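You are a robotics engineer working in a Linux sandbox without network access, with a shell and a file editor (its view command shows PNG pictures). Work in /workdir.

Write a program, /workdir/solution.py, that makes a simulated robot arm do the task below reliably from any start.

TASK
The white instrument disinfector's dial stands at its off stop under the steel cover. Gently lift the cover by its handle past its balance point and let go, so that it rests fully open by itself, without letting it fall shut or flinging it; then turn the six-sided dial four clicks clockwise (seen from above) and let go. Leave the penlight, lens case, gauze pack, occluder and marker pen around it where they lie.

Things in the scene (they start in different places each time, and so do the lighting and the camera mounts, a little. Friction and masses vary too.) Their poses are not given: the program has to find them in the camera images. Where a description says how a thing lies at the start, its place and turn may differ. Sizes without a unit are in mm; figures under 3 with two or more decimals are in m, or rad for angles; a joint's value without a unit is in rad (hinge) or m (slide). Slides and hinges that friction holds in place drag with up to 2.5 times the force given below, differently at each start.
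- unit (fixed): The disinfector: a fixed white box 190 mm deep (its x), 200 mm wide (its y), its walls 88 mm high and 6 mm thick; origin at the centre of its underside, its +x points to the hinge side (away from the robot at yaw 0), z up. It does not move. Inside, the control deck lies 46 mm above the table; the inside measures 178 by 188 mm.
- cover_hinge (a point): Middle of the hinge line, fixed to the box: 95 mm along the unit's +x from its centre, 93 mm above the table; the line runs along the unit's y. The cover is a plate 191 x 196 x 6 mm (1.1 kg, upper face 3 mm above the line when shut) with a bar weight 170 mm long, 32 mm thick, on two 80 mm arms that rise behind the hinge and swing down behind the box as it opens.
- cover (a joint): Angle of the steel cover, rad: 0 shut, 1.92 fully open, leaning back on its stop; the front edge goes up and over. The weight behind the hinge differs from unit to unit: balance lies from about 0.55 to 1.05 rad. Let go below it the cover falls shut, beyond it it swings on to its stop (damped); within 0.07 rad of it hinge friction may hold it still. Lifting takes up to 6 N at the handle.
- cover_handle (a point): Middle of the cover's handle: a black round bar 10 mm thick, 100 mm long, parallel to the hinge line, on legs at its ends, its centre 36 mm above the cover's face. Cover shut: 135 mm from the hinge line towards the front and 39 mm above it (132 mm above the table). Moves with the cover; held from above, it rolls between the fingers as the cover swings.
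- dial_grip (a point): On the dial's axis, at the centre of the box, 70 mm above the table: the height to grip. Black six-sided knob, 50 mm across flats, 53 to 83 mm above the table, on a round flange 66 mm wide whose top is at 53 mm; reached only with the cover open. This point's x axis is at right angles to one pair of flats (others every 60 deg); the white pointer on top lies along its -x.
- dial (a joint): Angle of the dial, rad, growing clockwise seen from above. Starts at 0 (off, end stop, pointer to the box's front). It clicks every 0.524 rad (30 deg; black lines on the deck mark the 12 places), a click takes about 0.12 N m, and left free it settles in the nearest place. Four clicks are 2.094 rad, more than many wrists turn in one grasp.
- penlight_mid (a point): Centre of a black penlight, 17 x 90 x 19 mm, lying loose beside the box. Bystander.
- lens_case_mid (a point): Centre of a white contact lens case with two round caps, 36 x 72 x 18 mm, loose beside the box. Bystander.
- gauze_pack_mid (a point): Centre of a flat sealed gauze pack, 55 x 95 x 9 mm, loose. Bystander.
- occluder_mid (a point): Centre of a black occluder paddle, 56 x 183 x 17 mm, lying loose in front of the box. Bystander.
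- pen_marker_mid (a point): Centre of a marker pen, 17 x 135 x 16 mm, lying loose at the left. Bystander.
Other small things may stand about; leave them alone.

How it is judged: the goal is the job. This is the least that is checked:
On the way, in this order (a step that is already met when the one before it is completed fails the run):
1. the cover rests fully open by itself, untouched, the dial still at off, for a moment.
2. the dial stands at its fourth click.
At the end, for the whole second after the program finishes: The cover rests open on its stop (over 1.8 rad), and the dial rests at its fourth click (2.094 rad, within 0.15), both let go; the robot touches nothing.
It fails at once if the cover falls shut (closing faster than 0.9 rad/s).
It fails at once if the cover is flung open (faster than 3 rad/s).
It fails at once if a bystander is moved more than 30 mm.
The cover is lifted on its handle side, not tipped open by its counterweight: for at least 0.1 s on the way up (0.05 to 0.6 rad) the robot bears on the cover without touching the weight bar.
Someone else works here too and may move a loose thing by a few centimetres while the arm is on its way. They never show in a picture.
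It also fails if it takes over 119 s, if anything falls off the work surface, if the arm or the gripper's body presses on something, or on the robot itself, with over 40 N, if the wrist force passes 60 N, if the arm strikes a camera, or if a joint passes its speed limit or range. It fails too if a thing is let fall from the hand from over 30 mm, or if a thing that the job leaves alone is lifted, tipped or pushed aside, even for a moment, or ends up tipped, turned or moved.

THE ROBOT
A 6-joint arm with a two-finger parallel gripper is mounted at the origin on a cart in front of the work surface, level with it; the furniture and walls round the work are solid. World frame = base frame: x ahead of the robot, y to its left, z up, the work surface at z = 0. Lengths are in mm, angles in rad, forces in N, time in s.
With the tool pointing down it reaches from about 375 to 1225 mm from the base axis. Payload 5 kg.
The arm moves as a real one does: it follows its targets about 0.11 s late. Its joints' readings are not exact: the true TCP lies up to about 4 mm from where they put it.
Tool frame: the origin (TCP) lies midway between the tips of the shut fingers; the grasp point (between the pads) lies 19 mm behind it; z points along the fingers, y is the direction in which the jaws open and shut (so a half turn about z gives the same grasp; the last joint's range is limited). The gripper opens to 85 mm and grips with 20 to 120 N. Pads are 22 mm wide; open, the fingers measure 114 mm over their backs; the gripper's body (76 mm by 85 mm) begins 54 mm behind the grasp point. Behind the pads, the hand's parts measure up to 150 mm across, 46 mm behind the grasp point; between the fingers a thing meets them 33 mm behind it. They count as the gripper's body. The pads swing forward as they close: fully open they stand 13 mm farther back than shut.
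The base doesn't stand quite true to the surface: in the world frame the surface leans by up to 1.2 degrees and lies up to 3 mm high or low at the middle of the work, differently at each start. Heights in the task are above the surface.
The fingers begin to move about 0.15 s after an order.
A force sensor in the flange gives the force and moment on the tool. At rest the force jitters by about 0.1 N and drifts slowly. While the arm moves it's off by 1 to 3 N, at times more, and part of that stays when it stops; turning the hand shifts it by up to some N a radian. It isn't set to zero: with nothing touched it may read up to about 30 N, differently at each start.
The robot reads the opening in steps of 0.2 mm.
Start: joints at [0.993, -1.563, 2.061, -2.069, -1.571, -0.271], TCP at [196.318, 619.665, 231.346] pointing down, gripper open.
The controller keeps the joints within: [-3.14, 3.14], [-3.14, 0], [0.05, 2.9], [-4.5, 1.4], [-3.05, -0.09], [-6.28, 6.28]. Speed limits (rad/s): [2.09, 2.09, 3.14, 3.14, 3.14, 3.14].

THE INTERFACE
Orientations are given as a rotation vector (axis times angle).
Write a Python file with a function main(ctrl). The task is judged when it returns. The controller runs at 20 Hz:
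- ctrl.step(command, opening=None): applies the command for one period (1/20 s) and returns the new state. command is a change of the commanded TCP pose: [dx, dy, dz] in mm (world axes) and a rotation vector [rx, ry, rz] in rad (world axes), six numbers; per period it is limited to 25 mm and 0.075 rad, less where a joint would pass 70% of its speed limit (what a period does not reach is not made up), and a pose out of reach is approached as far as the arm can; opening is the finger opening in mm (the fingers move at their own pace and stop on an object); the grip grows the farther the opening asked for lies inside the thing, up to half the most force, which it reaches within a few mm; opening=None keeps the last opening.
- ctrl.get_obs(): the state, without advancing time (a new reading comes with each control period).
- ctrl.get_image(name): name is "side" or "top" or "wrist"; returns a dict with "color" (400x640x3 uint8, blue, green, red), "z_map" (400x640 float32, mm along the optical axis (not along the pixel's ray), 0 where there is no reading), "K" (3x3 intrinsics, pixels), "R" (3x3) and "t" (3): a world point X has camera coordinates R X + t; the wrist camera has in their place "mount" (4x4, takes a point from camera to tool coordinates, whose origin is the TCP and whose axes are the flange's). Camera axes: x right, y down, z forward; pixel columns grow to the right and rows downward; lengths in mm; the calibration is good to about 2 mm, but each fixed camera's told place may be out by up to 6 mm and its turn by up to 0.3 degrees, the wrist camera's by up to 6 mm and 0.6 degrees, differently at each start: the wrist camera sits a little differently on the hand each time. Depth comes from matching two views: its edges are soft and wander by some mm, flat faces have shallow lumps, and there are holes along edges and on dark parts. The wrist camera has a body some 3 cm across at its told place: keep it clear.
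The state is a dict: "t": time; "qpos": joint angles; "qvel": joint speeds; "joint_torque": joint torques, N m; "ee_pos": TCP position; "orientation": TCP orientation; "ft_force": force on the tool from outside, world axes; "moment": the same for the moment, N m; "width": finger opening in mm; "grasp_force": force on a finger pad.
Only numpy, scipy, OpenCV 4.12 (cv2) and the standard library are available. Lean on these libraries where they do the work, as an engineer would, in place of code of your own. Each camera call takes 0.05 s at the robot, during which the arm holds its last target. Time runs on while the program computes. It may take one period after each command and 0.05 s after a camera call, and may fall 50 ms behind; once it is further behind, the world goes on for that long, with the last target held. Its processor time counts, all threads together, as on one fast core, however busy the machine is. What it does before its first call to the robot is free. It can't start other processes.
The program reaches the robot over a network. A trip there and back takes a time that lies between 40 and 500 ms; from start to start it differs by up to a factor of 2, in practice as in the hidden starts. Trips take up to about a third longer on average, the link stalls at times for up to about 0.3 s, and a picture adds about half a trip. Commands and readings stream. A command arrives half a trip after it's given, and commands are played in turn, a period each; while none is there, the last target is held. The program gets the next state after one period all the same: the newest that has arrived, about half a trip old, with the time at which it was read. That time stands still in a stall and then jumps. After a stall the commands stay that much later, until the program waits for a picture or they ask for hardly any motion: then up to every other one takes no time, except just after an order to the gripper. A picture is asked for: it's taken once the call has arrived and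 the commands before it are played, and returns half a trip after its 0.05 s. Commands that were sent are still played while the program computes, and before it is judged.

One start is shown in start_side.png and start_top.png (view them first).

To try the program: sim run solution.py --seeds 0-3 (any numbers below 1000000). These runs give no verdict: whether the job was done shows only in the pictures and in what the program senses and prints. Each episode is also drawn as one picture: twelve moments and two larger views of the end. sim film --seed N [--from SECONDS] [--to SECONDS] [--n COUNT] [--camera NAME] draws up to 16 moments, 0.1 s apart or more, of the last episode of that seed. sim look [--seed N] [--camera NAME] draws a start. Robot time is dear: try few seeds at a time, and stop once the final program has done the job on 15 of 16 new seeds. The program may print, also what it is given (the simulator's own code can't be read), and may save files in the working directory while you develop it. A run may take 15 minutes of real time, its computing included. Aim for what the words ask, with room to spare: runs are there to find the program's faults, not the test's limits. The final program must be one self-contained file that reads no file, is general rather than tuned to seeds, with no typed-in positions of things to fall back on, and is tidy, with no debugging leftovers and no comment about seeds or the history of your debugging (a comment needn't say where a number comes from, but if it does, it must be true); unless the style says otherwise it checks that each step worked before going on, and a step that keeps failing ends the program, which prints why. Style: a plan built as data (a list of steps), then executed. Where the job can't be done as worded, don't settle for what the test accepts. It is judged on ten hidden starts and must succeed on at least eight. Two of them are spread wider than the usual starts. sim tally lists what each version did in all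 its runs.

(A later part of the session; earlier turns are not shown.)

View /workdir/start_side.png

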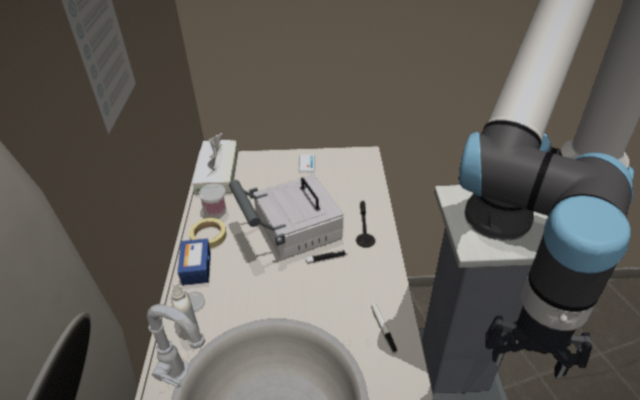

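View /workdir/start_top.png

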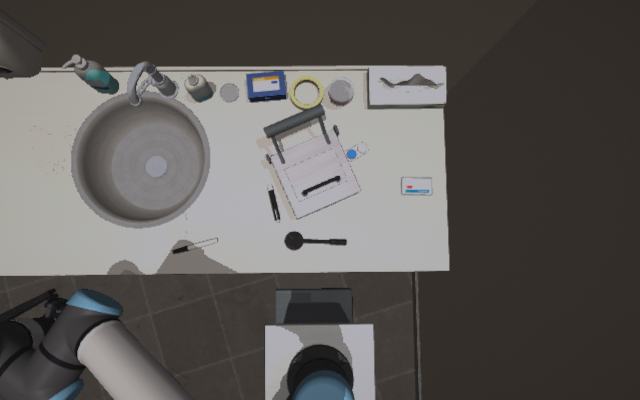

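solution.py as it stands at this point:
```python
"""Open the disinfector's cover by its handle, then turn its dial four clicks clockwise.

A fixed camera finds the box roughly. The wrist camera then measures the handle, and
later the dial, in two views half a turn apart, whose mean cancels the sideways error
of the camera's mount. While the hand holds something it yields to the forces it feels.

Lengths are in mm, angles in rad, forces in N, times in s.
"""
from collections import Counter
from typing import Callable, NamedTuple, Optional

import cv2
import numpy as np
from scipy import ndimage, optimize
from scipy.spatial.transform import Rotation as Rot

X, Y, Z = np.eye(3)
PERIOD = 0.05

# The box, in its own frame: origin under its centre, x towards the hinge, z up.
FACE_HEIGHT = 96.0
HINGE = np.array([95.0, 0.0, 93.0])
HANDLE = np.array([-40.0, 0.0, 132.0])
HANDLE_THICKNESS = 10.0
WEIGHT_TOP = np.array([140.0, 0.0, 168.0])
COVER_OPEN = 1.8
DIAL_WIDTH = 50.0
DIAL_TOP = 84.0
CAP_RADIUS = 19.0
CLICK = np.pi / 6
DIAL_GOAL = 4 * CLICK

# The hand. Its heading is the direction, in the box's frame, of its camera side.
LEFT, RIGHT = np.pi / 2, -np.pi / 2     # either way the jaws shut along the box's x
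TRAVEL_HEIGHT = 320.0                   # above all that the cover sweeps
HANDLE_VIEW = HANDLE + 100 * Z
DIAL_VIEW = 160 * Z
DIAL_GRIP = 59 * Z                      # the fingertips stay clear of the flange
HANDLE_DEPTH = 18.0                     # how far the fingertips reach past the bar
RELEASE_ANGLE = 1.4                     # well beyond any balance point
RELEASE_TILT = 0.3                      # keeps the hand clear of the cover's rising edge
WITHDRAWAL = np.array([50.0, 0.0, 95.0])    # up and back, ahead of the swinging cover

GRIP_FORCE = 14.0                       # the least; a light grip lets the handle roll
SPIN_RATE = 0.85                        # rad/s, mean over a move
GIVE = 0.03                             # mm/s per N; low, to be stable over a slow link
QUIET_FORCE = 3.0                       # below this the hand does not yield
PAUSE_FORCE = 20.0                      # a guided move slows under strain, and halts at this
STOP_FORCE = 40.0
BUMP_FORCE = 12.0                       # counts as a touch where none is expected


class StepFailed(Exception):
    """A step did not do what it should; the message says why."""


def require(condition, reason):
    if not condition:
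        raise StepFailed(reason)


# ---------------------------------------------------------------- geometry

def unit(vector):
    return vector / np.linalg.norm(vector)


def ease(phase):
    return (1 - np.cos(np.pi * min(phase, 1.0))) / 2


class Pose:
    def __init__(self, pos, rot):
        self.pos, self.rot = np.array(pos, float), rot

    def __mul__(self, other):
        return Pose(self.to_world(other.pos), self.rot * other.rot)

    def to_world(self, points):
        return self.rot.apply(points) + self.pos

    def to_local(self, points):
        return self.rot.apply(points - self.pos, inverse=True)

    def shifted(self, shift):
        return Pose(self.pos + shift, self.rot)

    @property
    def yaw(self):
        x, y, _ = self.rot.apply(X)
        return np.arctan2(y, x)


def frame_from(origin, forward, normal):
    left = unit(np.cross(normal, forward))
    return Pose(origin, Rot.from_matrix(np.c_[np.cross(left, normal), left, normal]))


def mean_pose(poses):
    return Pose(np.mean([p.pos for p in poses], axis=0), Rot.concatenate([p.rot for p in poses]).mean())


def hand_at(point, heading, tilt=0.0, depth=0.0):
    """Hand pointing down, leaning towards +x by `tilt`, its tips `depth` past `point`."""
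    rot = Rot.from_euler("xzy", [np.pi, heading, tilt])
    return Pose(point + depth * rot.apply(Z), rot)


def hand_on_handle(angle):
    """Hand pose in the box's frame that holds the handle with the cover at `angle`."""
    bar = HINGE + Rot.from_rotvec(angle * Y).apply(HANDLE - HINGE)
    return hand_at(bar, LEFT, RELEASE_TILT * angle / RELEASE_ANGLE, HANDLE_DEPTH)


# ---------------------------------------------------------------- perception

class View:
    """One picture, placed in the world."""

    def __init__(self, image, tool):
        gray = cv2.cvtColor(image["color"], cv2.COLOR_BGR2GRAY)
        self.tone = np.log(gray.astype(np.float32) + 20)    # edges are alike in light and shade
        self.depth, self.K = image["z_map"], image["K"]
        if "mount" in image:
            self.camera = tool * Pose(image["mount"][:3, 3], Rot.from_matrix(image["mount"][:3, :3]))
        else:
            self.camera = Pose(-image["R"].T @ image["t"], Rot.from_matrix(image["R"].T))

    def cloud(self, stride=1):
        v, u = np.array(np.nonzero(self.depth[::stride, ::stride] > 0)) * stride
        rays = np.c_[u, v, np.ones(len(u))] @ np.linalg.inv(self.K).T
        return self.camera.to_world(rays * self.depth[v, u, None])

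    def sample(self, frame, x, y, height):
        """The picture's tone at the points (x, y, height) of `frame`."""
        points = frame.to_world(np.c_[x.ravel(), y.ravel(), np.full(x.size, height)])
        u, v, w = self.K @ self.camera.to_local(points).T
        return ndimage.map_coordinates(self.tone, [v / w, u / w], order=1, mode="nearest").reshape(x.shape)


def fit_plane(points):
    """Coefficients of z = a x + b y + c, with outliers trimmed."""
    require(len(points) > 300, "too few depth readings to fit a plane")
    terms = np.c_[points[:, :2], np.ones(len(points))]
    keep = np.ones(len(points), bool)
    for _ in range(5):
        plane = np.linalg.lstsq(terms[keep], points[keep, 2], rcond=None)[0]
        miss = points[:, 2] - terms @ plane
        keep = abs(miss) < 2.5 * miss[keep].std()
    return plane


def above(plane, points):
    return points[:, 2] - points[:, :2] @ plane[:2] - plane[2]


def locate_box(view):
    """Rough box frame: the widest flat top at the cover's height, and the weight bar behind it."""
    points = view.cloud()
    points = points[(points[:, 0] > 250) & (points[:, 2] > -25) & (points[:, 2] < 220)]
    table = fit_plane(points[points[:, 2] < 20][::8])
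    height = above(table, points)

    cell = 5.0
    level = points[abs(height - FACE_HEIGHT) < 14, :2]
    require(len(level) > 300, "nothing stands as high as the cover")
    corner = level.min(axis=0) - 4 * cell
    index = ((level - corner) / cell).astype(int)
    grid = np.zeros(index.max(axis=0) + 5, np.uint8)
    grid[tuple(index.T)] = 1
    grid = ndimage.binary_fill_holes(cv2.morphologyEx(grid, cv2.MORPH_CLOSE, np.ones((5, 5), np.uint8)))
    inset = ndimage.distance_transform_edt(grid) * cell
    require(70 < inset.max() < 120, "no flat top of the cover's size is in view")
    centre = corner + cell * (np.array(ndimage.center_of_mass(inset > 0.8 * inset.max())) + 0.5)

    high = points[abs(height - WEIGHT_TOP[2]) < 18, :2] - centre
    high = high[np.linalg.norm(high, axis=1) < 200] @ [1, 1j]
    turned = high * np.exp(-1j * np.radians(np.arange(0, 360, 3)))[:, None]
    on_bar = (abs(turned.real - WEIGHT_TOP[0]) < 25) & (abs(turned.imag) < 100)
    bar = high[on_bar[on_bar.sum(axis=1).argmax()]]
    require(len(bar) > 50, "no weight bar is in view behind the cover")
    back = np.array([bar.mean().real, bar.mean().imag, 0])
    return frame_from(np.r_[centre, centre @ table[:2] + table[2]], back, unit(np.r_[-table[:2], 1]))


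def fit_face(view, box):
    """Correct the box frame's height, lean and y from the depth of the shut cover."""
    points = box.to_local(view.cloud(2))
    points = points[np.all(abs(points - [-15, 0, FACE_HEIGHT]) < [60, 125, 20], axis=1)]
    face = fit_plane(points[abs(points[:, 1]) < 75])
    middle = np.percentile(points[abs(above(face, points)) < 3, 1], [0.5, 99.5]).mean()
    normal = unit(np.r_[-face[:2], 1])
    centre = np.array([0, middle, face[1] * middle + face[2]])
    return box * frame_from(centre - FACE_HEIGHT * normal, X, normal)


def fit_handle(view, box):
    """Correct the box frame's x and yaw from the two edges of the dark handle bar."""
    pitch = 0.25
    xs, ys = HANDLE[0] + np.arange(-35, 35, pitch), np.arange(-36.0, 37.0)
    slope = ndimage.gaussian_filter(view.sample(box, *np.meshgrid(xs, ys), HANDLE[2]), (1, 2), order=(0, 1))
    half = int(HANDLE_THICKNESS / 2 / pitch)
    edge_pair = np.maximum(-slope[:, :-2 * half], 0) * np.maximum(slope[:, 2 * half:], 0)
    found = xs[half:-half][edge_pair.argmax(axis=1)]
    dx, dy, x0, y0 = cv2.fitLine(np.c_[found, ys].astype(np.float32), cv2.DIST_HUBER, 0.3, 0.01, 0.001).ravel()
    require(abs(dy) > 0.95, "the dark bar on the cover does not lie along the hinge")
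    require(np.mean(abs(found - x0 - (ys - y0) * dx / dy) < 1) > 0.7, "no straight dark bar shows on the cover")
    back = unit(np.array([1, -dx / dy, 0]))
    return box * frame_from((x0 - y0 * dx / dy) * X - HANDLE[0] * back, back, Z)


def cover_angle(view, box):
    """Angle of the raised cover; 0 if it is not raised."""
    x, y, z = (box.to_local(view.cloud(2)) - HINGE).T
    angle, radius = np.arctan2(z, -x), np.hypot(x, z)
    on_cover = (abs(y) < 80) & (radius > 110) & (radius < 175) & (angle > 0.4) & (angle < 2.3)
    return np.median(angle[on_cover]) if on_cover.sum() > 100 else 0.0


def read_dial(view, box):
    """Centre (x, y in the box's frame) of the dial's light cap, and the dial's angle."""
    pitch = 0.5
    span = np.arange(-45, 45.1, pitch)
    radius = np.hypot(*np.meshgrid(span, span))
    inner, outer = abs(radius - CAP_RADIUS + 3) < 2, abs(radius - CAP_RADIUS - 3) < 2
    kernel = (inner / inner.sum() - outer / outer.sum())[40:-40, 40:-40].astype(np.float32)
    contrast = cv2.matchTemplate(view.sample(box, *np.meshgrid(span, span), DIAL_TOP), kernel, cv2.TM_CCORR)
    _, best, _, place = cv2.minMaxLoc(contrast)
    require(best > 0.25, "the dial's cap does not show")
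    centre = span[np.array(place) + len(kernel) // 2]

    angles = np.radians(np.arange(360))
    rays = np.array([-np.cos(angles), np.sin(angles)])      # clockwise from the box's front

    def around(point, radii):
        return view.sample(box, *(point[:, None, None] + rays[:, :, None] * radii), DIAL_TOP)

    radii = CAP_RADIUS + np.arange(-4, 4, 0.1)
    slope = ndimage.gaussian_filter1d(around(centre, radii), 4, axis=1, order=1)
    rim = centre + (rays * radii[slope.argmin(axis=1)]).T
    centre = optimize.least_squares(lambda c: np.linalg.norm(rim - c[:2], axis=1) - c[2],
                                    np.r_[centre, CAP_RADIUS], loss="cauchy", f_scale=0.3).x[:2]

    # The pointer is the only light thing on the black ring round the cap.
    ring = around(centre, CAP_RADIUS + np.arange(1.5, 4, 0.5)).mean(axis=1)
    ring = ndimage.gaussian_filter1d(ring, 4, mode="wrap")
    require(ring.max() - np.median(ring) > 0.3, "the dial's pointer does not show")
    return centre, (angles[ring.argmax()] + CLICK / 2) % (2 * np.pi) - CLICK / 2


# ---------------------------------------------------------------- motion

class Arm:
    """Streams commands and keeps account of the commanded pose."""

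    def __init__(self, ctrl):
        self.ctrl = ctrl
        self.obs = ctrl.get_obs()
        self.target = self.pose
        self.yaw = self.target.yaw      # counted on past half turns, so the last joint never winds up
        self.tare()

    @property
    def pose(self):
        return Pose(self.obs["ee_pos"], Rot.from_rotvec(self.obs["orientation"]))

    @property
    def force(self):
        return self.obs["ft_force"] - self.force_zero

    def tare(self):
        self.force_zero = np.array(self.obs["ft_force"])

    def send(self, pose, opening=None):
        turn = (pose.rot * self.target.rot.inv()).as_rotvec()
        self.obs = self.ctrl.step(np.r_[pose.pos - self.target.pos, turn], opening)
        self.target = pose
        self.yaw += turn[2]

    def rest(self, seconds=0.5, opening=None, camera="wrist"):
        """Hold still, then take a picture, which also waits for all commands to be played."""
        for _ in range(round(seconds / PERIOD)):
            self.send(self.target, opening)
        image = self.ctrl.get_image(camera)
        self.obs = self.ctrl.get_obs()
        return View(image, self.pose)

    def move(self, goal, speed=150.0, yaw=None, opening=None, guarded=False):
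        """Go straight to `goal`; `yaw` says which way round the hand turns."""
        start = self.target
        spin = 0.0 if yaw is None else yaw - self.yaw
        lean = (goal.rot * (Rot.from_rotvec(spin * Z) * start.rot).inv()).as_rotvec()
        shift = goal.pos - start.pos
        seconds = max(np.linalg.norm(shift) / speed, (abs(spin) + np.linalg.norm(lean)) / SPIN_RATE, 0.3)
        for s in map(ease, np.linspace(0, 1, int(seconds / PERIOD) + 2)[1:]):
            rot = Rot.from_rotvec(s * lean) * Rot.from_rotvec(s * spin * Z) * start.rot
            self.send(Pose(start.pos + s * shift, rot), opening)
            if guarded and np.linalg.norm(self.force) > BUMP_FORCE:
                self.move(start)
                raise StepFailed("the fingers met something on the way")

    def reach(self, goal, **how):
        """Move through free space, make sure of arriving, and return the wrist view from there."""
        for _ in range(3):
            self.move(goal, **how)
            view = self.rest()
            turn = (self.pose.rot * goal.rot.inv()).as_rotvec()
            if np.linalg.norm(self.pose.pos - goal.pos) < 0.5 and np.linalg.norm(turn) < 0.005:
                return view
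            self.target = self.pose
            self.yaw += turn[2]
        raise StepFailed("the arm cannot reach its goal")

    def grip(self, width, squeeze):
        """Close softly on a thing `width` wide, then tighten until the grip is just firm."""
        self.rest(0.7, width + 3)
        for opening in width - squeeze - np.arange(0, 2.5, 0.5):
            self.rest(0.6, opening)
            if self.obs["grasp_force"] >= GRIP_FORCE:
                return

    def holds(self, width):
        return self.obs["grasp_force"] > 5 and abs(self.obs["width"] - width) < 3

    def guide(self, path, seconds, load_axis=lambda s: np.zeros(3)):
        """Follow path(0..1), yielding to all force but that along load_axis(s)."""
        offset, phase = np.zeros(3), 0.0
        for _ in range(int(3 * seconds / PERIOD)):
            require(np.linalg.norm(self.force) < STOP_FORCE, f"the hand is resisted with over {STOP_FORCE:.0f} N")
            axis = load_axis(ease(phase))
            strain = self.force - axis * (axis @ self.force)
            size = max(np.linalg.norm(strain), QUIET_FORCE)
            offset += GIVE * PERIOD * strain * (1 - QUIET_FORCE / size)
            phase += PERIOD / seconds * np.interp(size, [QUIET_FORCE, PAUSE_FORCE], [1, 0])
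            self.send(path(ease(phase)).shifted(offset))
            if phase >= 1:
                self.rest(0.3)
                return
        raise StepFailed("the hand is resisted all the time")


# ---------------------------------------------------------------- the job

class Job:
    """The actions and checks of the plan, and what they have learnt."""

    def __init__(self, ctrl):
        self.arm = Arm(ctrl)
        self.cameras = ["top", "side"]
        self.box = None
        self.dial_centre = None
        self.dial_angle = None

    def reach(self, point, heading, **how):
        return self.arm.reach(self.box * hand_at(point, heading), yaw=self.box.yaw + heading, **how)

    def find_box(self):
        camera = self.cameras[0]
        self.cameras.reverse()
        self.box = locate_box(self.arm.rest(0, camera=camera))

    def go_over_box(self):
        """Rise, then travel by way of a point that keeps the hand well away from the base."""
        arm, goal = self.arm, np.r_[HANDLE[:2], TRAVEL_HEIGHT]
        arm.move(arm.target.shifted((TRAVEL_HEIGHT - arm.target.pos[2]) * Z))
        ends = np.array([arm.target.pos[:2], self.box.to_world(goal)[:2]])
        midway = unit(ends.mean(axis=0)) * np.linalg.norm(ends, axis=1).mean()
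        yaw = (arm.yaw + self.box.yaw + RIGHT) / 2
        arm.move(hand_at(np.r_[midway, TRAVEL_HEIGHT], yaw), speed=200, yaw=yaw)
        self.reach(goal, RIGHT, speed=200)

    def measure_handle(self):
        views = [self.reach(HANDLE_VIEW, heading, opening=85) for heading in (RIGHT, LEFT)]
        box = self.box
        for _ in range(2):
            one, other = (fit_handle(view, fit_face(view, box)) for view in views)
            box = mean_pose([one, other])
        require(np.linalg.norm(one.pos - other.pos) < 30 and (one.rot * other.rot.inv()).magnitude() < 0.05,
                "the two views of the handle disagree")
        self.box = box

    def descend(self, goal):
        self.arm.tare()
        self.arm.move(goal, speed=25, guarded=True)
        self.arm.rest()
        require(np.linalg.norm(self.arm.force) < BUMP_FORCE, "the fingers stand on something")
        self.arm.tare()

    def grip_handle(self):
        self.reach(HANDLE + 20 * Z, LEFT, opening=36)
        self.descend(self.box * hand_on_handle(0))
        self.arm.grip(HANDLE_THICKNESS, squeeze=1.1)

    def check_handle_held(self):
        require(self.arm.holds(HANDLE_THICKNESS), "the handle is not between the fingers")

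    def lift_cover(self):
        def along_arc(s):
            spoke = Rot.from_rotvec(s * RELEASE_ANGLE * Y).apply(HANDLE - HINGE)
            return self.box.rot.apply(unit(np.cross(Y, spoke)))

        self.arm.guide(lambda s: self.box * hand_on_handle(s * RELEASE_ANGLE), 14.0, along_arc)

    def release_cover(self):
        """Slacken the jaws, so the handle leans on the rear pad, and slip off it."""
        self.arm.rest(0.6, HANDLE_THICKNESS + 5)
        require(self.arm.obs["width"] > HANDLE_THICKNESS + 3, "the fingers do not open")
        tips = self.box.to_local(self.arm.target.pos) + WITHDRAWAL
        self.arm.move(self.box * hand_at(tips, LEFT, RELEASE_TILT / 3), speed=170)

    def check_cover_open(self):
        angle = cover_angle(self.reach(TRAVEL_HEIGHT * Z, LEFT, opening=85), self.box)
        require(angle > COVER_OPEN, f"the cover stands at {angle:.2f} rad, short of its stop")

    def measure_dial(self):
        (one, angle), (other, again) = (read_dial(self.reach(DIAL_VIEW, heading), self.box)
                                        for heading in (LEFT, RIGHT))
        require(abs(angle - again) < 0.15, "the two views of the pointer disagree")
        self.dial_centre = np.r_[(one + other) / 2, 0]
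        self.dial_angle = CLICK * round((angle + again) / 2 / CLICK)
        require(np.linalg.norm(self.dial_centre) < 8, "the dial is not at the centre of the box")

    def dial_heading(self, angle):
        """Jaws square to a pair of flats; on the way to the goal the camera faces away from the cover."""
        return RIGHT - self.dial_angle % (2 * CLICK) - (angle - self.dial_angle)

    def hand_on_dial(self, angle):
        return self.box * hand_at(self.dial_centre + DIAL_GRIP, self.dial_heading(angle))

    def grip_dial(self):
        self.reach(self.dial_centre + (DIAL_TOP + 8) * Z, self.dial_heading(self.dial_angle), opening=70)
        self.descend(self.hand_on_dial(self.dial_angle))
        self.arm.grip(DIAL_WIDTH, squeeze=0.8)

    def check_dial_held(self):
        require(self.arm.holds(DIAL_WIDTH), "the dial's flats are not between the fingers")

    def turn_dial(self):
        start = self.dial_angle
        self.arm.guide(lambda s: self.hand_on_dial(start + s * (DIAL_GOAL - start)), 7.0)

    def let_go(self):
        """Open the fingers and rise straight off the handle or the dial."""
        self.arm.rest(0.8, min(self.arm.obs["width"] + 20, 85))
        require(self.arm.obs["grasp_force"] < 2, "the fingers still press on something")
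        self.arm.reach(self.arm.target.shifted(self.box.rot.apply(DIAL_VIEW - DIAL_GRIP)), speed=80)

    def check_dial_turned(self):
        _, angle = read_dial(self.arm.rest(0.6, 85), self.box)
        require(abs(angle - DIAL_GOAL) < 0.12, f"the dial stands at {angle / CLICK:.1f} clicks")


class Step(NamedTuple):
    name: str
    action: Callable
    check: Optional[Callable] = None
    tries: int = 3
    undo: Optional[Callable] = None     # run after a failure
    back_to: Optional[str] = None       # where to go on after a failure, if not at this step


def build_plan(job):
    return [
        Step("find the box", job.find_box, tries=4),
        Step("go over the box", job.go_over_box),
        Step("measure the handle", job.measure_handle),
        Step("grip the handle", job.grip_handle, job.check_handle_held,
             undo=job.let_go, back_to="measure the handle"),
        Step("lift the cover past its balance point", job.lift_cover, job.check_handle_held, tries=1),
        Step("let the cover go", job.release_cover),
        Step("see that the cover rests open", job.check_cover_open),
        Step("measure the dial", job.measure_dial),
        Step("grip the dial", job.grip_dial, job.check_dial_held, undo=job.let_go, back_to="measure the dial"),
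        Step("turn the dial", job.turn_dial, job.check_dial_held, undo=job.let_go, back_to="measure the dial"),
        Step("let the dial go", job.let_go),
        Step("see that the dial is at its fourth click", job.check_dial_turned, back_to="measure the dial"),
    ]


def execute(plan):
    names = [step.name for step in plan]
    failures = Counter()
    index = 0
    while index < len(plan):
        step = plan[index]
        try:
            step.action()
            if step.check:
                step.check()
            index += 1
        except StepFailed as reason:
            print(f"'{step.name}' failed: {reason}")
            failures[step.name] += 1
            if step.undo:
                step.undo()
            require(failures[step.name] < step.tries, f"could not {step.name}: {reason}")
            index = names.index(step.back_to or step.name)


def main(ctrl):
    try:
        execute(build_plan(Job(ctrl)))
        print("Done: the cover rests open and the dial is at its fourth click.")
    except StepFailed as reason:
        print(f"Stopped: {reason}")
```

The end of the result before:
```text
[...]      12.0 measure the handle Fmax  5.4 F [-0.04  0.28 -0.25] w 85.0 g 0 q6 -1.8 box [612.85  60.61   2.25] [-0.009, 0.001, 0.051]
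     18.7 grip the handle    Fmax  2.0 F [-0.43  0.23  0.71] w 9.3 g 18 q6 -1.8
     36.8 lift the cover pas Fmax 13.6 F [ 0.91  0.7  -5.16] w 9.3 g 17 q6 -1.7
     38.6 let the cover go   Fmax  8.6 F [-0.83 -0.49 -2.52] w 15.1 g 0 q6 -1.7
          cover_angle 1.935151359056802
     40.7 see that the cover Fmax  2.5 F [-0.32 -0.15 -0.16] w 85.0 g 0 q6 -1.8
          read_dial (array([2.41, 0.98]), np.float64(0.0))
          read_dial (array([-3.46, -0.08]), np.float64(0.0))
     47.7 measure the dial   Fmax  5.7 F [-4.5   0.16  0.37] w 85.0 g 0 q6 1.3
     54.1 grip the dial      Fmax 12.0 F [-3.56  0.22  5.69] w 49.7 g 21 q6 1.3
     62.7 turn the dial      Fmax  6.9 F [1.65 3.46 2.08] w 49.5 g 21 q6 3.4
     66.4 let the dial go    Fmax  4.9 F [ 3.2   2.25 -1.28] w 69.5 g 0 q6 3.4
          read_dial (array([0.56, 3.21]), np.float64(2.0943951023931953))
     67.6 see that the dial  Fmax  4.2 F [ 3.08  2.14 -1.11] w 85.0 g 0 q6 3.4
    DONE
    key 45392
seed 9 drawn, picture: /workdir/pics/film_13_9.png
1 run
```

```bash
cd /workdir; cat > t5.py <<'E'
from solution import *
import pickle,glob
np.set_printoptions(precision=2,suppress=True)
def tool(o): return Pose(o['ee_pos'],Rot.from_rotvec(o['orientation']))
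I=Pose([0,0,0],Rot.identity());ims=[]
for f in sorted(glob.glob('data/s*')):
    L,P,bp,br=pickle.load(open(f,'rb'));box=Pose(bp,Rot.from_rotvec(br))
    print(f,bp)
    for tag,n,im,o in P:
        v=View(im,tool(o))
        if tag=='measure the handle':
            Q=box.to_local(v.cloud());r=np.hypot(Q[:,0],Q[:,1]);T=Q[(abs(Q[:,2])<10)&(r<260)]
            pl=fit_plane(T)
            F=View(im,I).cloud();F=F[(F[:,2]<0)&(F[:,2]>-60)&(abs(F[:,0])<30)&(abs(F[:,1])<70)&(abs(F[:,1])>30)]
            h=np.histogram(F[:,2],np.arange(-60,-40,.5))[0]
            print('  table plane in box',pl[:2].round(3).tolist(),pl[2].round(1),'finger z pct',np.percentile(F[F[:,2]>-40,2],[50,80]),'base',-59.75+.5*ndimage.gaussian_filter1d(h*1.,1.5).argmax())
        if tag=='measure the dial':
            Q=box.to_local(v.cloud());r=np.hypot(Q[:,0],Q[:,1]);Q,r=Q[Q[:,2]<100],r[Q[:,2]<100]
            print('  cap',np.median(Q[r<10,2]).round(1),'deck',np.median(Q[(r>50)&(r<70),2]).round(1))
        if tag.startswith('lift'):
            g=im['color'][130:360,220:440];g=(255*(g/255.)**.5).astype(np.uint8);g=cv2.resize(g,None,fx=2,fy=2);cv2.putText(g,f[5:]+' %.1f'%bp[2],(0,20),0,.7,(0,255,0),2);ims.append(g)
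cv2.imwrite('m.png',np.vstack([np.hstack(ims[:3]),np.hstack(ims[3:6])]))
E
python3 t5.py
```

View /workdir/m.png

```text
data/s20221.pkl [522.3   94.39   4.69]
  table plane in box [-0.007, 0.008] -1.8 finger z pct [-30.09 -22.55] base -52.25
  table plane in box [-0.013, -0.007] -2.1 finger z pct [-29.62 -22.72] base -52.25
  cap 83.7 deck 44.7
  cap 83.6 deck 44.7
data/s2603.pkl [586.96  82.35  12.97]
  table plane in box [-0.015, 0.007] -1.1 finger z pct [-31.83 -25.3 ] base -55.75
  table plane in box [-0.005, -0.006] -0.7 finger z pct [-31.78 -25.08] base -56.25
  cap 83.1 deck 44.6
  cap 83.1 deck 44.6
data/s38079.pkl [481.89 108.75   5.09]
  table plane in box [-0.007, 0.004] -1.4 finger z pct [-30.22 -22.88] base -59.75
  table plane in box [-0.011, -0.003] -1.5 finger z pct [-30.17 -22.43] base -59.75
  cap 83.4 deck 44.7
  cap 83.5 deck 44.7
data/s45392.pkl [612.85  60.61   2.25]
  table plane in box [-0.013, -0.005] -1.8 finger z pct [-30.37 -22.97] base -51.75
  table plane in box [-0.008, 0.005] -1.6 finger z pct [-30.15 -22.85] base -51.75
  cap 83.6 deck 44.8
  cap 83.6 deck 44.7
data/s49548.pkl [ 473.74 -127.67   -0.36]
  table plane in box [-0.016, 0.002] -2.0 finger z pct [-30.01 -21.39] base -59.75
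  table plane in box [-0.004, -0.0] -1.6 finger z pct [-29.58 -21.5 ] base -59.75
  cap 83.4 deck 44.7
  cap 83.5 deck 44.6
data/s50309.pkl [469.29 -28.42  -0.07]
  table plane in box [-0.006, -0.001] -1.7 finger z pct [-28.68 -20.28] base -58.25
  table plane in box [-0.013, 0.003] -2.0 finger z pct [-28.62 -20.5 ] base -59.75
  cap 83.5 deck 44.6
  cap 83.6 deck 44.8
```

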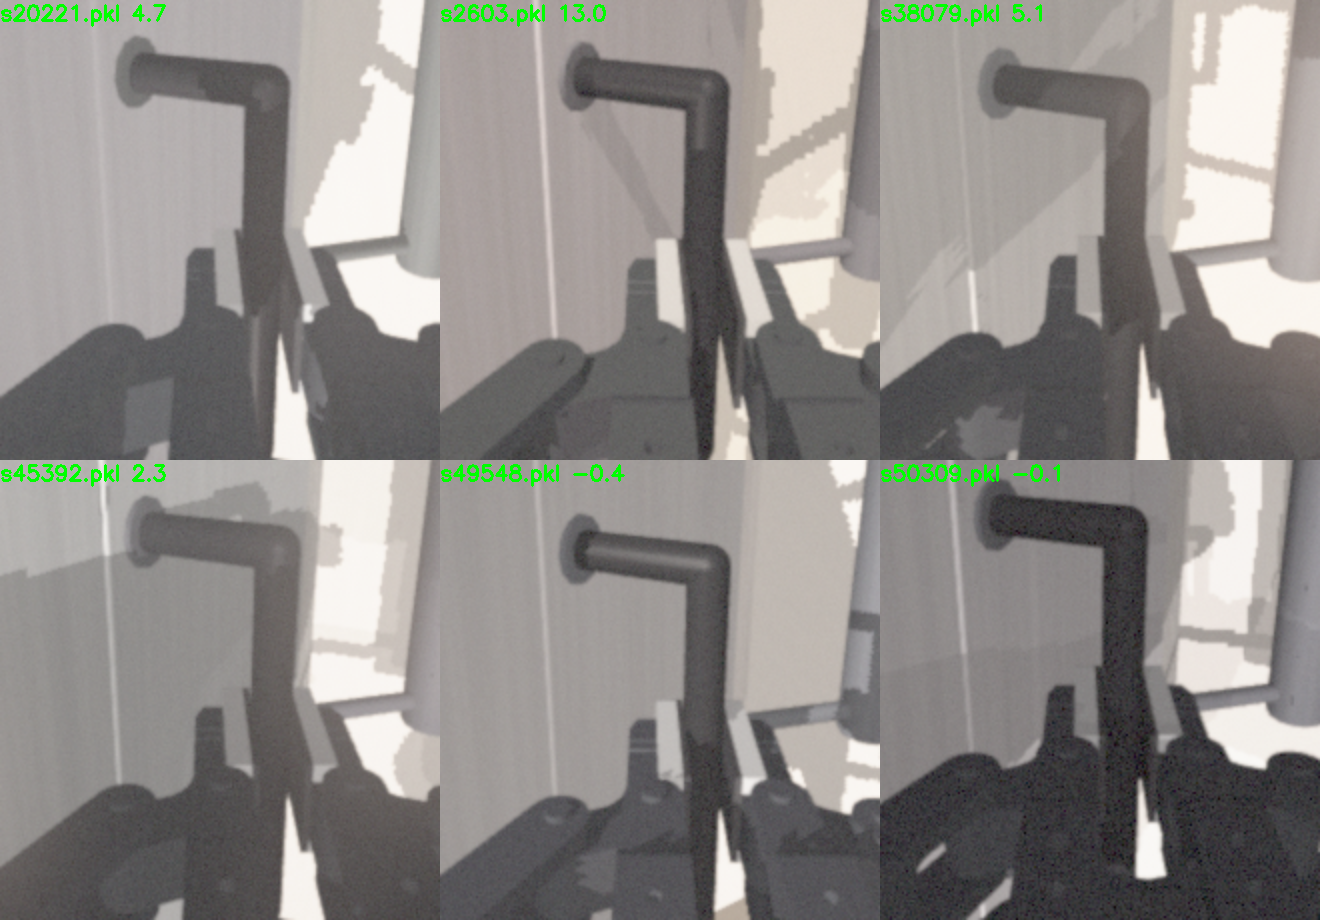

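```bash
cd /workdir; python3 - <<'E'
s=open('solution.py').read()
def rep(a,b):
    global s
    assert s.count(a)==1,a
    s=s.replace(a,b)
rep('HANDLE_DEPTH = 18.0','HANDLE_DEPTH = 20.0')
rep('''    pitch = 0.5
    span = np.arange(-45, 45.1, pitch)
    radius = np.hypot(*np.meshgrid(span, span))
''','''    span = np.arange(-45, 45.1, 0.5)
    near = span[abs(span) <= DIAL_WIDTH / 2]
    radius = np.hypot(*np.meshgrid(near, near))
''')
rep('outer.sum())[40:-40, 40:-40].astype','outer.sum()).astype')
rep('''        self.arm.reach(self.arm.target.shifted(self.box.rot.apply(DIAL_VIEW - DIAL_GRIP)), speed=80)''','''        self.arm.reach(self.arm.target.shifted(self.box.rot.apply(100 * Z)), speed=80)''')
rep('''    def descend(self, goal):
''','''    def descend(self, goal):
        """Lower the open fingers round a thing, making sure they touch nothing."""
''')
rep('''    def hand_on_dial(self, angle):''','''    def hand_on_dial(self, angle):''')
rep('''def ease(phase):
''','''def ease(phase):
    """Progress from 0 to 1 that starts and ends at rest."""
''')
open('solution.py','w').write(s)
E
cat solution.py dbg_tail.py > dbg.py
cat dbg.py - > inj.py <<'E'

_n=Counter()
_c=Job.check_handle_held
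def c(self):
    _n['h']+=1
    require(_n['h']>1,'injected'); _c(self)
Job.check_handle_held=c
_t=Job.turn_dial
def t(self):
    _n['d']+=1
    if _n['d']==1: self.arm.guide(lambda s: self.hand_on_dial(s*3*CLICK),3.)
    else: _t(self)
Job.turn_dial=t
E
sim run inj.py --seeds 11; sim run dbg.py --seeds 25-26
```

```text
seed 11: stopped at 119.01 s: out of time (119.01 s)
  peaks (forces smoothed over 0.04 s; joint_speed as a share of its limit): {'wrist_N': 17.43, 'joint_speed': 0.42}
  printed:
      0.5 find the box       Fmax  0.0 F [-0.09  0.09 -0.1 ] w 85.5 g 0 q6 -0.3 box [542.07 -39.71  -1.28] [-0.001, -0.01, -0.807]
      6.9 go over the box    Fmax  5.2 F [-1.61  2.78  0.67] w 85.5 g 0 q6 2.0
     13.9 measure the handle Fmax  4.2 F [-1.13 -0.49  0.67] w 85.0 g 0 q6 -1.1 box [555.68 -46.55   1.9 ] [0.0, -0.023, -0.804]
     21.9 grip the handle    Fmax  2.6 F [ 0.72 -0.26  0.12] w 9.3 g 18 q6 -1.1
    'grip the handle' failed: injected
     36.4 measure the handle Fmax  4.1 F [-0.64 -0.16 -0.46] w 85.0 g 0 q6 -1.1 box [555.84 -46.79   1.89] [0.0, -0.024, -0.807]
     44.4 grip the handle    Fmax  1.9 F [-1.59 -0.83  2.34] w 9.3 g 19 q6 -1.1
     63.2 lift the cover pas Fmax 17.9 F [ 0.89  1.55 -1.54] w 9.3 g 18 q6 -1.3
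     65.4 let the cover go   Fmax  5.6 F [ 1.67 -0.02 -4.5 ] w 15.1 g 1 q6 -1.3
          cover_angle 1.9244054978258127
     67.8 see that the cover Fmax  6.2 F [ 0.1  -0.32 -0.38] w 85.0 g 0 q6 -1.2
          read_dial (array([ 2.11, -3.94]), np.float64(0.0))
          read_dial (array([-3.14,  4.3 ]), np.float64(0.01745329251994332))
     75.4 measure the dial   Fmax  3.7 F [-0.71  2.64 -0.76] w 85.0 g 0 q6 2.0
     83.1 grip the dial      Fmax  3.7 F [-6.46 -2.46 11.03] w 49.7 g 22 q6 2.0
     87.9 turn the dial      Fmax 13.2 F [-0.06  0.53  1.69] w 49.5 g 22 q6 3.6
     92.1 let the dial go    Fmax  7.2 F [ 2.09 -0.88 -0.78] w 69.5 g 0 q6 3.6
          read_dial (array([3.56, 2.85]), np.float64(1.5707963267948966))
    'see that the dial is at its fourth click' failed: the dial stands at 3.0 clicks
          read_dial (array([ 2.06, -3.85]), np.float64(1.5707963267948966))
          read_dial (array([-3.13,  4.3 ]), np.float64(1.5707963267948966))
    105.7 measure the dial   Fmax  4.1 F [-0.15  0.28 -0.33] w 85.0 g 0 q6 2.0
    113.5 grip the dial      Fmax  2.9 F [-5.68 -0.93  8.88] w 49.7 g 22 q6 2.5
seed 11 drawn, picture: /workdir/pics/film_14_11.png
1 run
seed 25: ran (73.49 s)
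  peaks (forces smoothed over 0.04 s; joint_speed as a share of its limit): {'wrist_N': 15.14, 'joint_speed': 0.42}
  printed:
      0.5 find the box       Fmax  0.0 F [ 0.18 -0.04 -0.05] w 85.5 g 0 q6 -0.3 box [518.55 -40.83  -2.45] [-0.014, 0.012, -0.37]
      6.3 go over the box    Fmax  3.7 F [-0.58  1.14  0.97] w 85.5 g 0 q6 1.5
     13.1 measure the handle Fmax  2.9 F [-0.33 -0.14  0.76] w 85.0 g 0 q6 -1.6 box [525.91 -44.72   5.03] [-0.013, -0.001, -0.373]
     20.5 grip the handle    Fmax  3.0 F [-0.12  0.15  0.27] w 9.3 g 18 q6 -1.6
     39.2 lift the cover pas Fmax 15.6 F [ 0.75 -0.2  -1.39] w 9.3 g 18 q6 -1.6
     41.2 let the cover go   Fmax  6.2 F [ 1.31 -0.57 -5.05] w 15.1 g 1 q6 -1.6
          cover_angle 1.8910139026134527
     43.5 see that the cover Fmax  4.8 F [-0.41 -0.24 -0.42] w 85.0 g 0 q6 -1.6
          read_dial (array([-4.53, -1.66]), np.float64(0.0))
          read_dial (array([3.52, 2.29]), np.float64(0.0))
     50.8 measure the dial   Fmax  1.9 F [ 0.55  0.55 -0.47] w 85.0 g 0 q6 1.5
     57.9 grip the dial      Fmax  2.0 F [-4.65 -0.63  7.41] w 49.7 g 21 q6 1.5
     66.6 turn the dial      Fmax  8.8 F [-1.73  3.67  1.15] w 49.5 g 21 q6 3.6
     70.6 let the dial go    Fmax 12.3 F [-0.19 -1.05 -0.71] w 69.5 g 0 q6 3.6
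          read_dial (array([-0.86, -4.07]), np.float64(2.076941809873252))
     72.0 see that the dial  Fmax  1.3 F [-0.04 -0.77 -0.42] w 85.0 g 0 q6 3.6
    DONE
    key 5519
seed 26: ran (76.78 s, 0.06 s of it while the program computed)
  peaks (forces smoothed over 0.04 s; joint_speed as a share of its limit): {'wrist_N': 16.72, 'joint_speed': 0.42}
  printed:
      0.5 find the box       Fmax  0.0 F [-0.16  0.11  0.04] w 85.5 g 0 q6 -0.3 box [ 500.65 -154.34   -1.69] [-0.006, -0.0, -0.124]
      7.0 go over the box    Fmax  3.4 F [-0.33  0.54 -0.11] w 85.5 g 0 q6 1.0
     14.0 measure the handle Fmax  2.5 F [0.17 0.37 0.21] w 85.0 g 0 q6 -2.1 box [ 507.41 -165.86    4.2 ] [-0.011, -0.008, -0.123]
     22.0 grip the handle    Fmax  1.8 F [ 4.03 -0.12 -2.82] w 9.3 g 18 q6 -2.1
     40.9 lift the cover pas Fmax 17.5 F [ 1.42  3.73 -3.86] w 9.3 g 18 q6 -1.9
     43.0 let the cover go   Fmax  6.0 F [ 2.57  0.41 -5.45] w 15.1 g 2 q6 -1.9
          cover_angle 1.9080292579105174
     45.4 see that the cover Fmax  5.9 F [ 0.25 -0.25 -0.11] w 85.0 g 0 q6 -2.1
          read_dial (array([-1.46, -4.12]), np.float64(0.0))
          read_dial (array([1.1 , 5.79]), np.float64(0.0))
     53.1 measure the dial   Fmax  1.9 F [-0.73 -0.44  0.06] w 85.0 g 0 q6 1.1
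     60.7 grip the dial      Fmax  3.4 F [-2.6   0.91  5.59] w 49.7 g 21 q6 1.1
     69.5 turn the dial      Fmax  6.4 F [-0.16  2.38  0.53] w 49.5 g 21 q6 3.1
     73.7 let the dial go    Fmax  2.7 F [ 0.4   0.07 -0.81] w 69.5 g 0 q6 3.1
          read_dial (array([ 3.45, -2.68]), np.float64(2.0943951023931953))
     75.2 see that the dial  Fmax  1.1 F [ 0.33  0.04 -0.63] w 85.0 g 0 q6 3.1
    DONE
    key 33925
seed 25 drawn, picture: /workdir/pics/film_16_25.png
seed 26 drawn, picture: /workdir/pics/film_16_26.png
2 run
```

```bash
cd /workdir; sim run solution.py --seeds 100-107
```

```text
seed 100: ran (72.26 s)
  peaks (forces smoothed over 0.04 s; joint_speed as a share of its limit): {'wrist_N': 14.23, 'joint_speed': 0.42}
  printed:
    Done: the cover rests open and the dial is at its fourth click.
seed 101: ran (68.44 s)
  peaks (forces smoothed over 0.04 s; joint_speed as a share of its limit): {'wrist_N': 11.32, 'joint_speed': 0.41}
  printed:
    Done: the cover rests open and the dial is at its fourth click.
seed 102: ran (77.54 s)
  peaks (forces smoothed over 0.04 s; joint_speed as a share of its limit): {'wrist_N': 17.13, 'joint_speed': 0.42}
  printed:
    Done: the cover rests open and the dial is at its fourth click.
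seed 103: ran (74.44 s)
  peaks (forces smoothed over 0.04 s; joint_speed as a share of its limit): {'wrist_N': 15.55, 'joint_speed': 0.42}
  printed:
    Done: the cover rests open and the dial is at its fourth click.
seed 104: ran (69.18 s)
  peaks (forces smoothed over 0.04 s; joint_speed as a share of its limit): {'wrist_N': 13.85, 'joint_speed': 0.42}
  printed:
    Done: the cover rests open and the dial is at its fourth click.
seed 105: ran (69.78 s)
  peaks (forces smoothed over 0.04 s; joint_speed as a share of its limit): {'wrist_N': 15.42, 'joint_speed': 0.42}
  printed:
    Done: the cover rests open and the dial is at its fourth click.
seed 106: ran (72.26 s)
  peaks (forces smoothed over 0.04 s; joint_speed as a share of its limit): {'wrist_N': 14.73, 'joint_speed': 0.42}
  printed:
    Done: the cover rests open and the dial is at its fourth click.
seed 107: ran (70.43 s)
  peaks (forces smoothed over 0.04 s; joint_speed as a share of its limit): {'wrist_N': 14.17, 'joint_speed': 0.42}
  printed:
    Done: the cover rests open and the dial is at its fourth click.
seed 100 drawn, picture: /workdir/pics/film_24_100.png
seed 101 drawn, picture: /workdir/pics/film_24_101.png
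seed 102 drawn, picture: /workdir/pics/film_24_102.png
seed 103 drawn, picture: /workdir/pics/film_24_103.png
seed 104 drawn, picture: /workdir/pics/film_24_104.png
seed 105 drawn, picture: /workdir/pics/film_24_105.png
seed 106 drawn, picture: /workdir/pics/film_24_106.png
seed 107 drawn, picture: /workdir/pics/film_24_107.png
8 run
```

```bash
cd /workdir; sim run solution.py --seeds 108-115 | grep -v drawn; python3 - <<'E'
import cv2,glob,numpy as np
for name,seeds in(('m',range(100,108)),('m2',range(108,116))):
    t=[]
    for s in seeds:
        i=cv2.imread(glob.glob(f'pics/film_*_{s}.png')[0])
        a=cv2.resize(i[70:225,70:225],(300,300));b=cv2.resize(i[520:675,970:1125],(300,300));w=cv2.resize(i[675:1125,75:525],(300,300))
        r=np.hstack([a,b,w]);cv2.putText(r,str(s),(5,20),0,.7,(0,255,255),2);t.append(r)
    cv2.imwrite(name+'.png',np.vstack([np.hstack(t[k:k+2]) for k in range(0,8,2)]))
E
```

View /workdir/m.png

View /workdir/m2.png

```text
seed 108: ran (76.06 s)
  peaks (forces smoothed over 0.04 s; joint_speed as a share of its limit): {'wrist_N': 18.16, 'joint_speed': 0.42}
  printed:
    Done: the cover rests open and the dial is at its fourth click.
seed 109: ran (76.09 s)
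  peaks (forces smoothed over 0.04 s; joint_speed as a share of its limit): {'wrist_N': 17.15, 'joint_speed': 0.41}
  printed:
    Done: the cover rests open and the dial is at its fourth click.
seed 110: ran (70.58 s)
  peaks (forces smoothed over 0.04 s; joint_speed as a share of its limit): {'wrist_N': 12.99, 'joint_speed': 0.42}
  printed:
    Done: the cover rests open and the dial is at its fourth click.
seed 111: ran (70.84 s)
  peaks (forces smoothed over 0.04 s; joint_speed as a share of its limit): {'wrist_N': 12.03, 'joint_speed': 0.42}
  printed:
    Done: the cover rests open and the dial is at its fourth click.
seed 112: ran (74.58 s)
  peaks (forces smoothed over 0.04 s; joint_speed as a share of its limit): {'wrist_N': 16.59, 'joint_speed': 0.42}
  printed:
    Done: the cover rests open and the dial is at its fourth click.
seed 113: ran (77.53 s)
  peaks (forces smoothed over 0.04 s; joint_speed as a share of its limit): {'wrist_N': 15.9, 'joint_speed': 0.42}
  printed:
    Done: the cover rests open and the dial is at its fourth click.
seed 114: ran (74.52 s)
  peaks (forces smoothed over 0.04 s; joint_speed as a share of its limit): {'wrist_N': 16.92, 'joint_speed': 0.42}
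  printed:
    Done: the cover rests open and the dial is at its fourth click.
seed 115: ran (70.36 s)
  peaks (forces smoothed over 0.04 s; joint_speed as a share of its limit): {'wrist_N': 14.73, 'joint_speed': 0.42}
  printed:
    Done: the cover rests open and the dial is at its fourth click.
8 run
```

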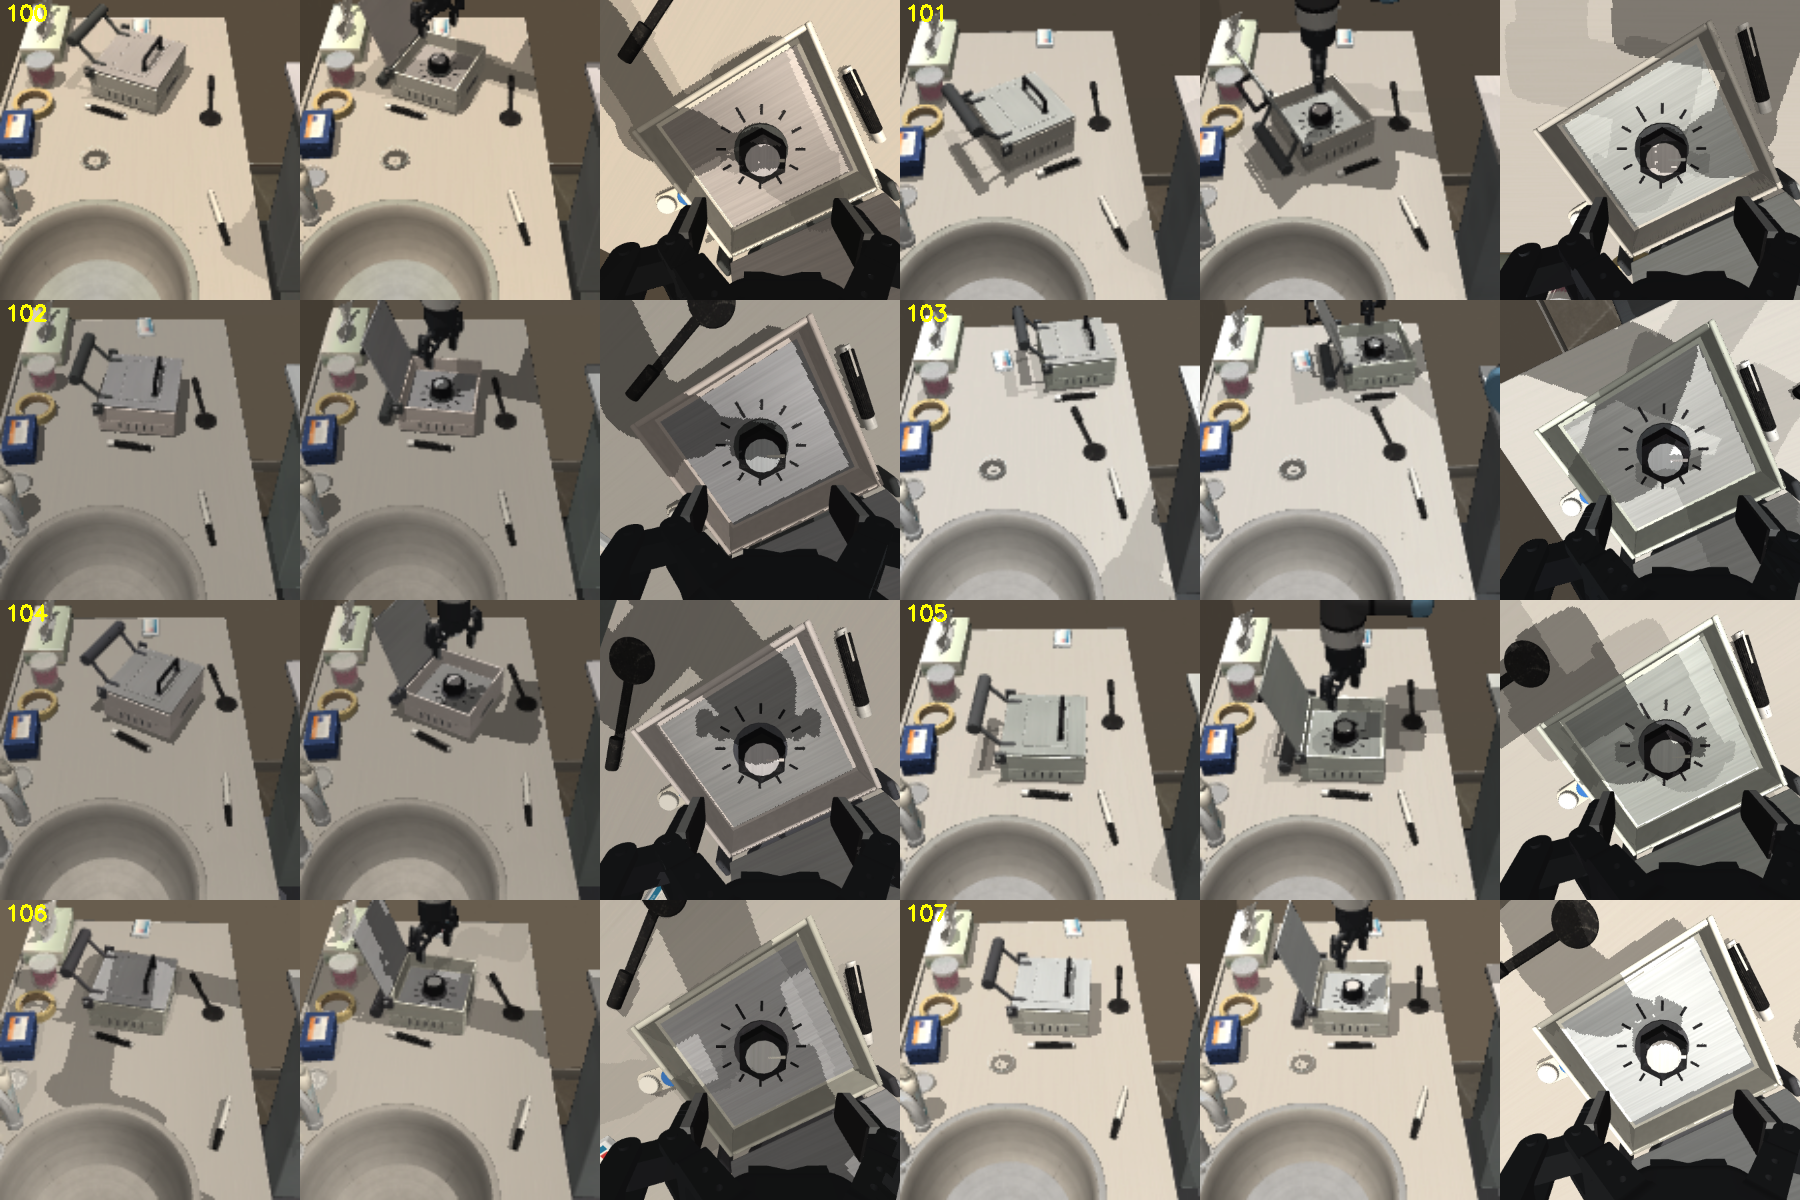

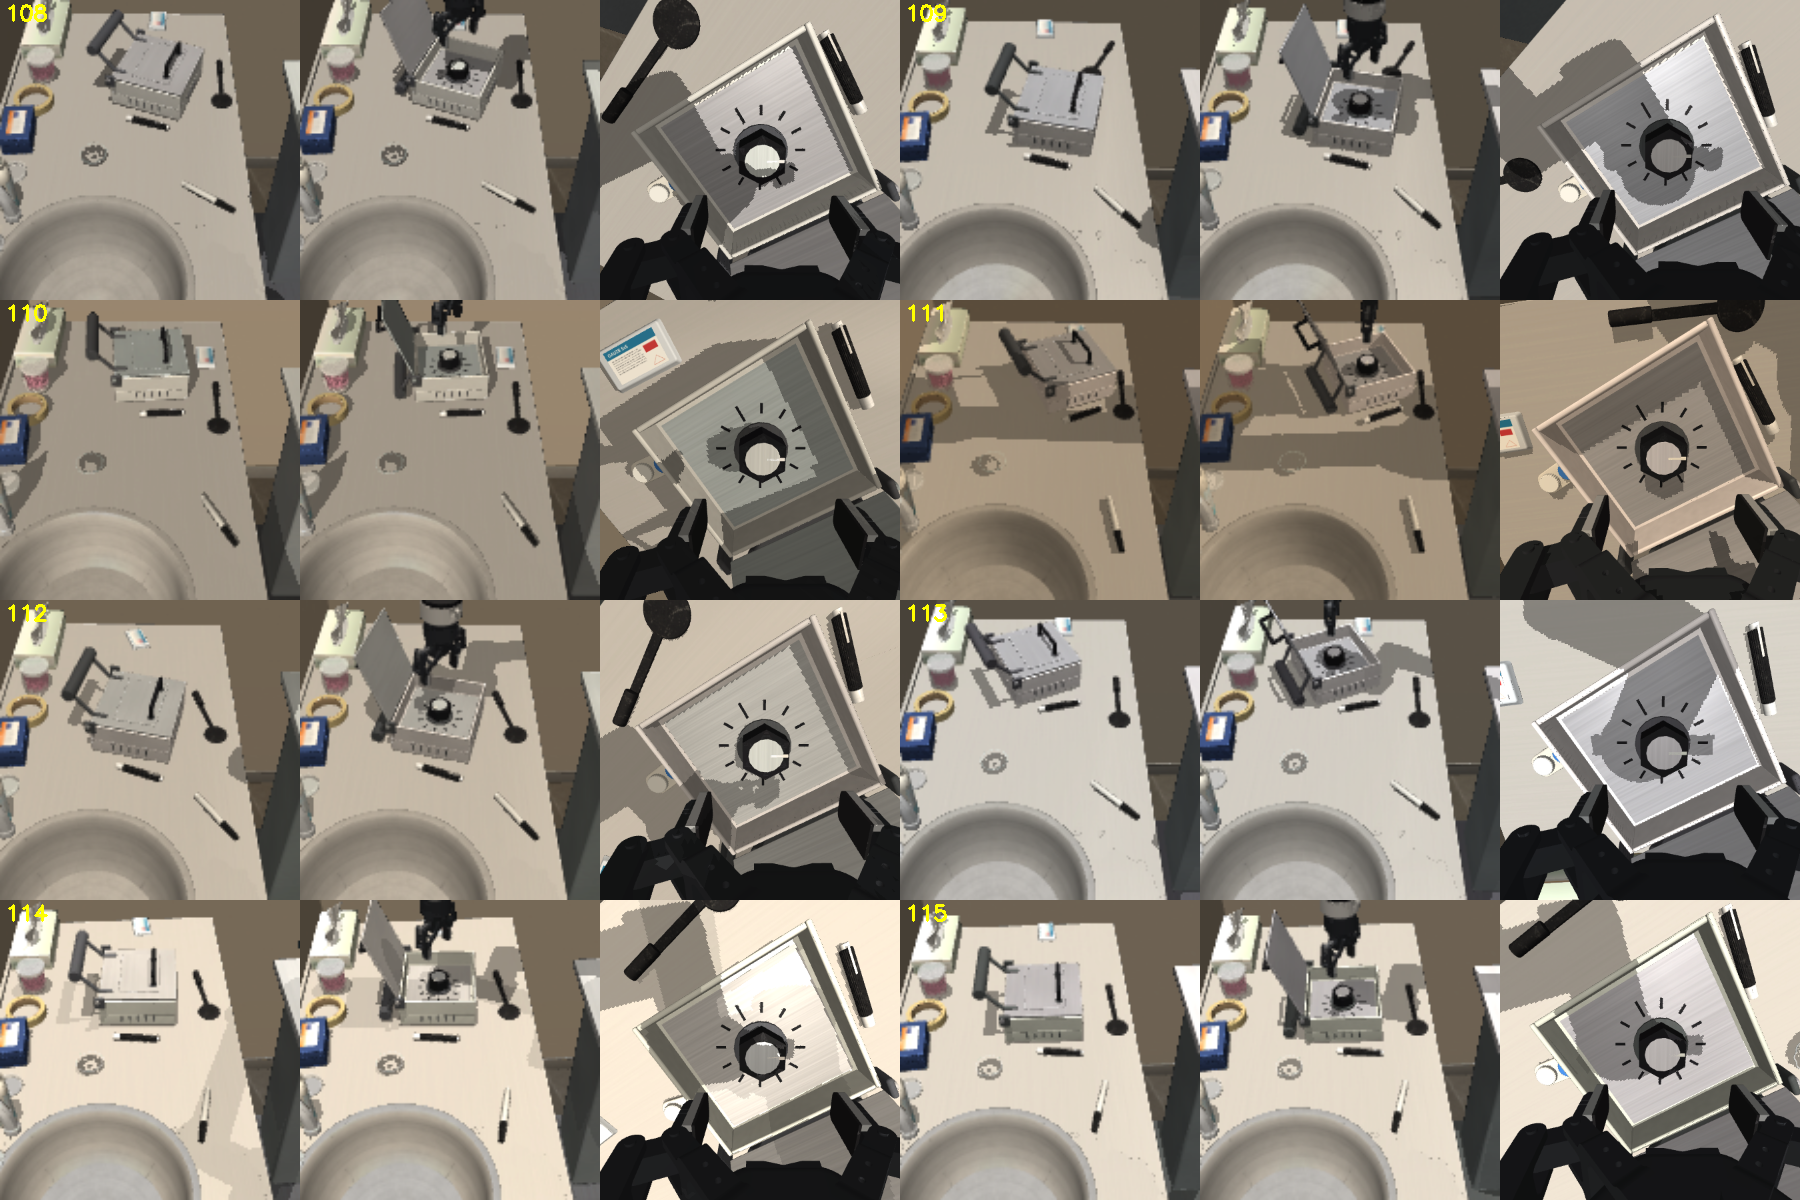

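```bash
cd /workdir; sim tally; rm -rf data __pycache__ arm.py base.py core.py dbg.py dbg_tail.py e1.py e2.py e2m.py grab.py inj.py prof.py t[1-5].py v.py v2.py m.png m2.png; ls; grep -n -i -E "seed|pickle|open\(|debug" solution.py; wc -l solution.py
```

```text
version 1, grab.py: 4 runs, on seeds 0-3; peak wrist force 0 N, highest fall 0 mm, largest shift of a thing to be left alone 0 mm
version 2, e1.py: 2 runs, on seeds 1-2; peak wrist force 1 N, highest fall 0 mm, largest shift of a thing to be left alone 0 mm
version 3, e2.py: 1 runs, on seeds 3; peak wrist force 29 N, highest fall 0 mm, largest shift of a thing to be left alone 0 mm
version 4, dbg.py: 2 runs, on seeds 1-2; peak wrist force 27 N, highest fall 0 mm, largest shift of a thing to be left alone 0 mm
version 5, dbg.py: 4 runs, on seeds 9,20,23-24; peak wrist force 18 N, highest fall 0 mm, largest shift of a thing to be left alone 0 mm
version 6, inj.py: 1 runs, on seeds 11; peak wrist force 17 N, highest fall 0 mm, largest shift of a thing to be left alone 0 mm
version 7, dbg.py: 2 runs, on seeds 25-26; peak wrist force 17 N, highest fall 0 mm, largest shift of a thing to be left alone 0 mm
version 8, solution.py as it stands: 16 runs, on seeds 100-115; peak wrist force 18 N, highest fall 0 mm, largest shift of a thing to be left alone 0 mm
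pics
solution.py
start_side.png
start_top.png
413:    def check_cover_open(self):
507 solution.py
```

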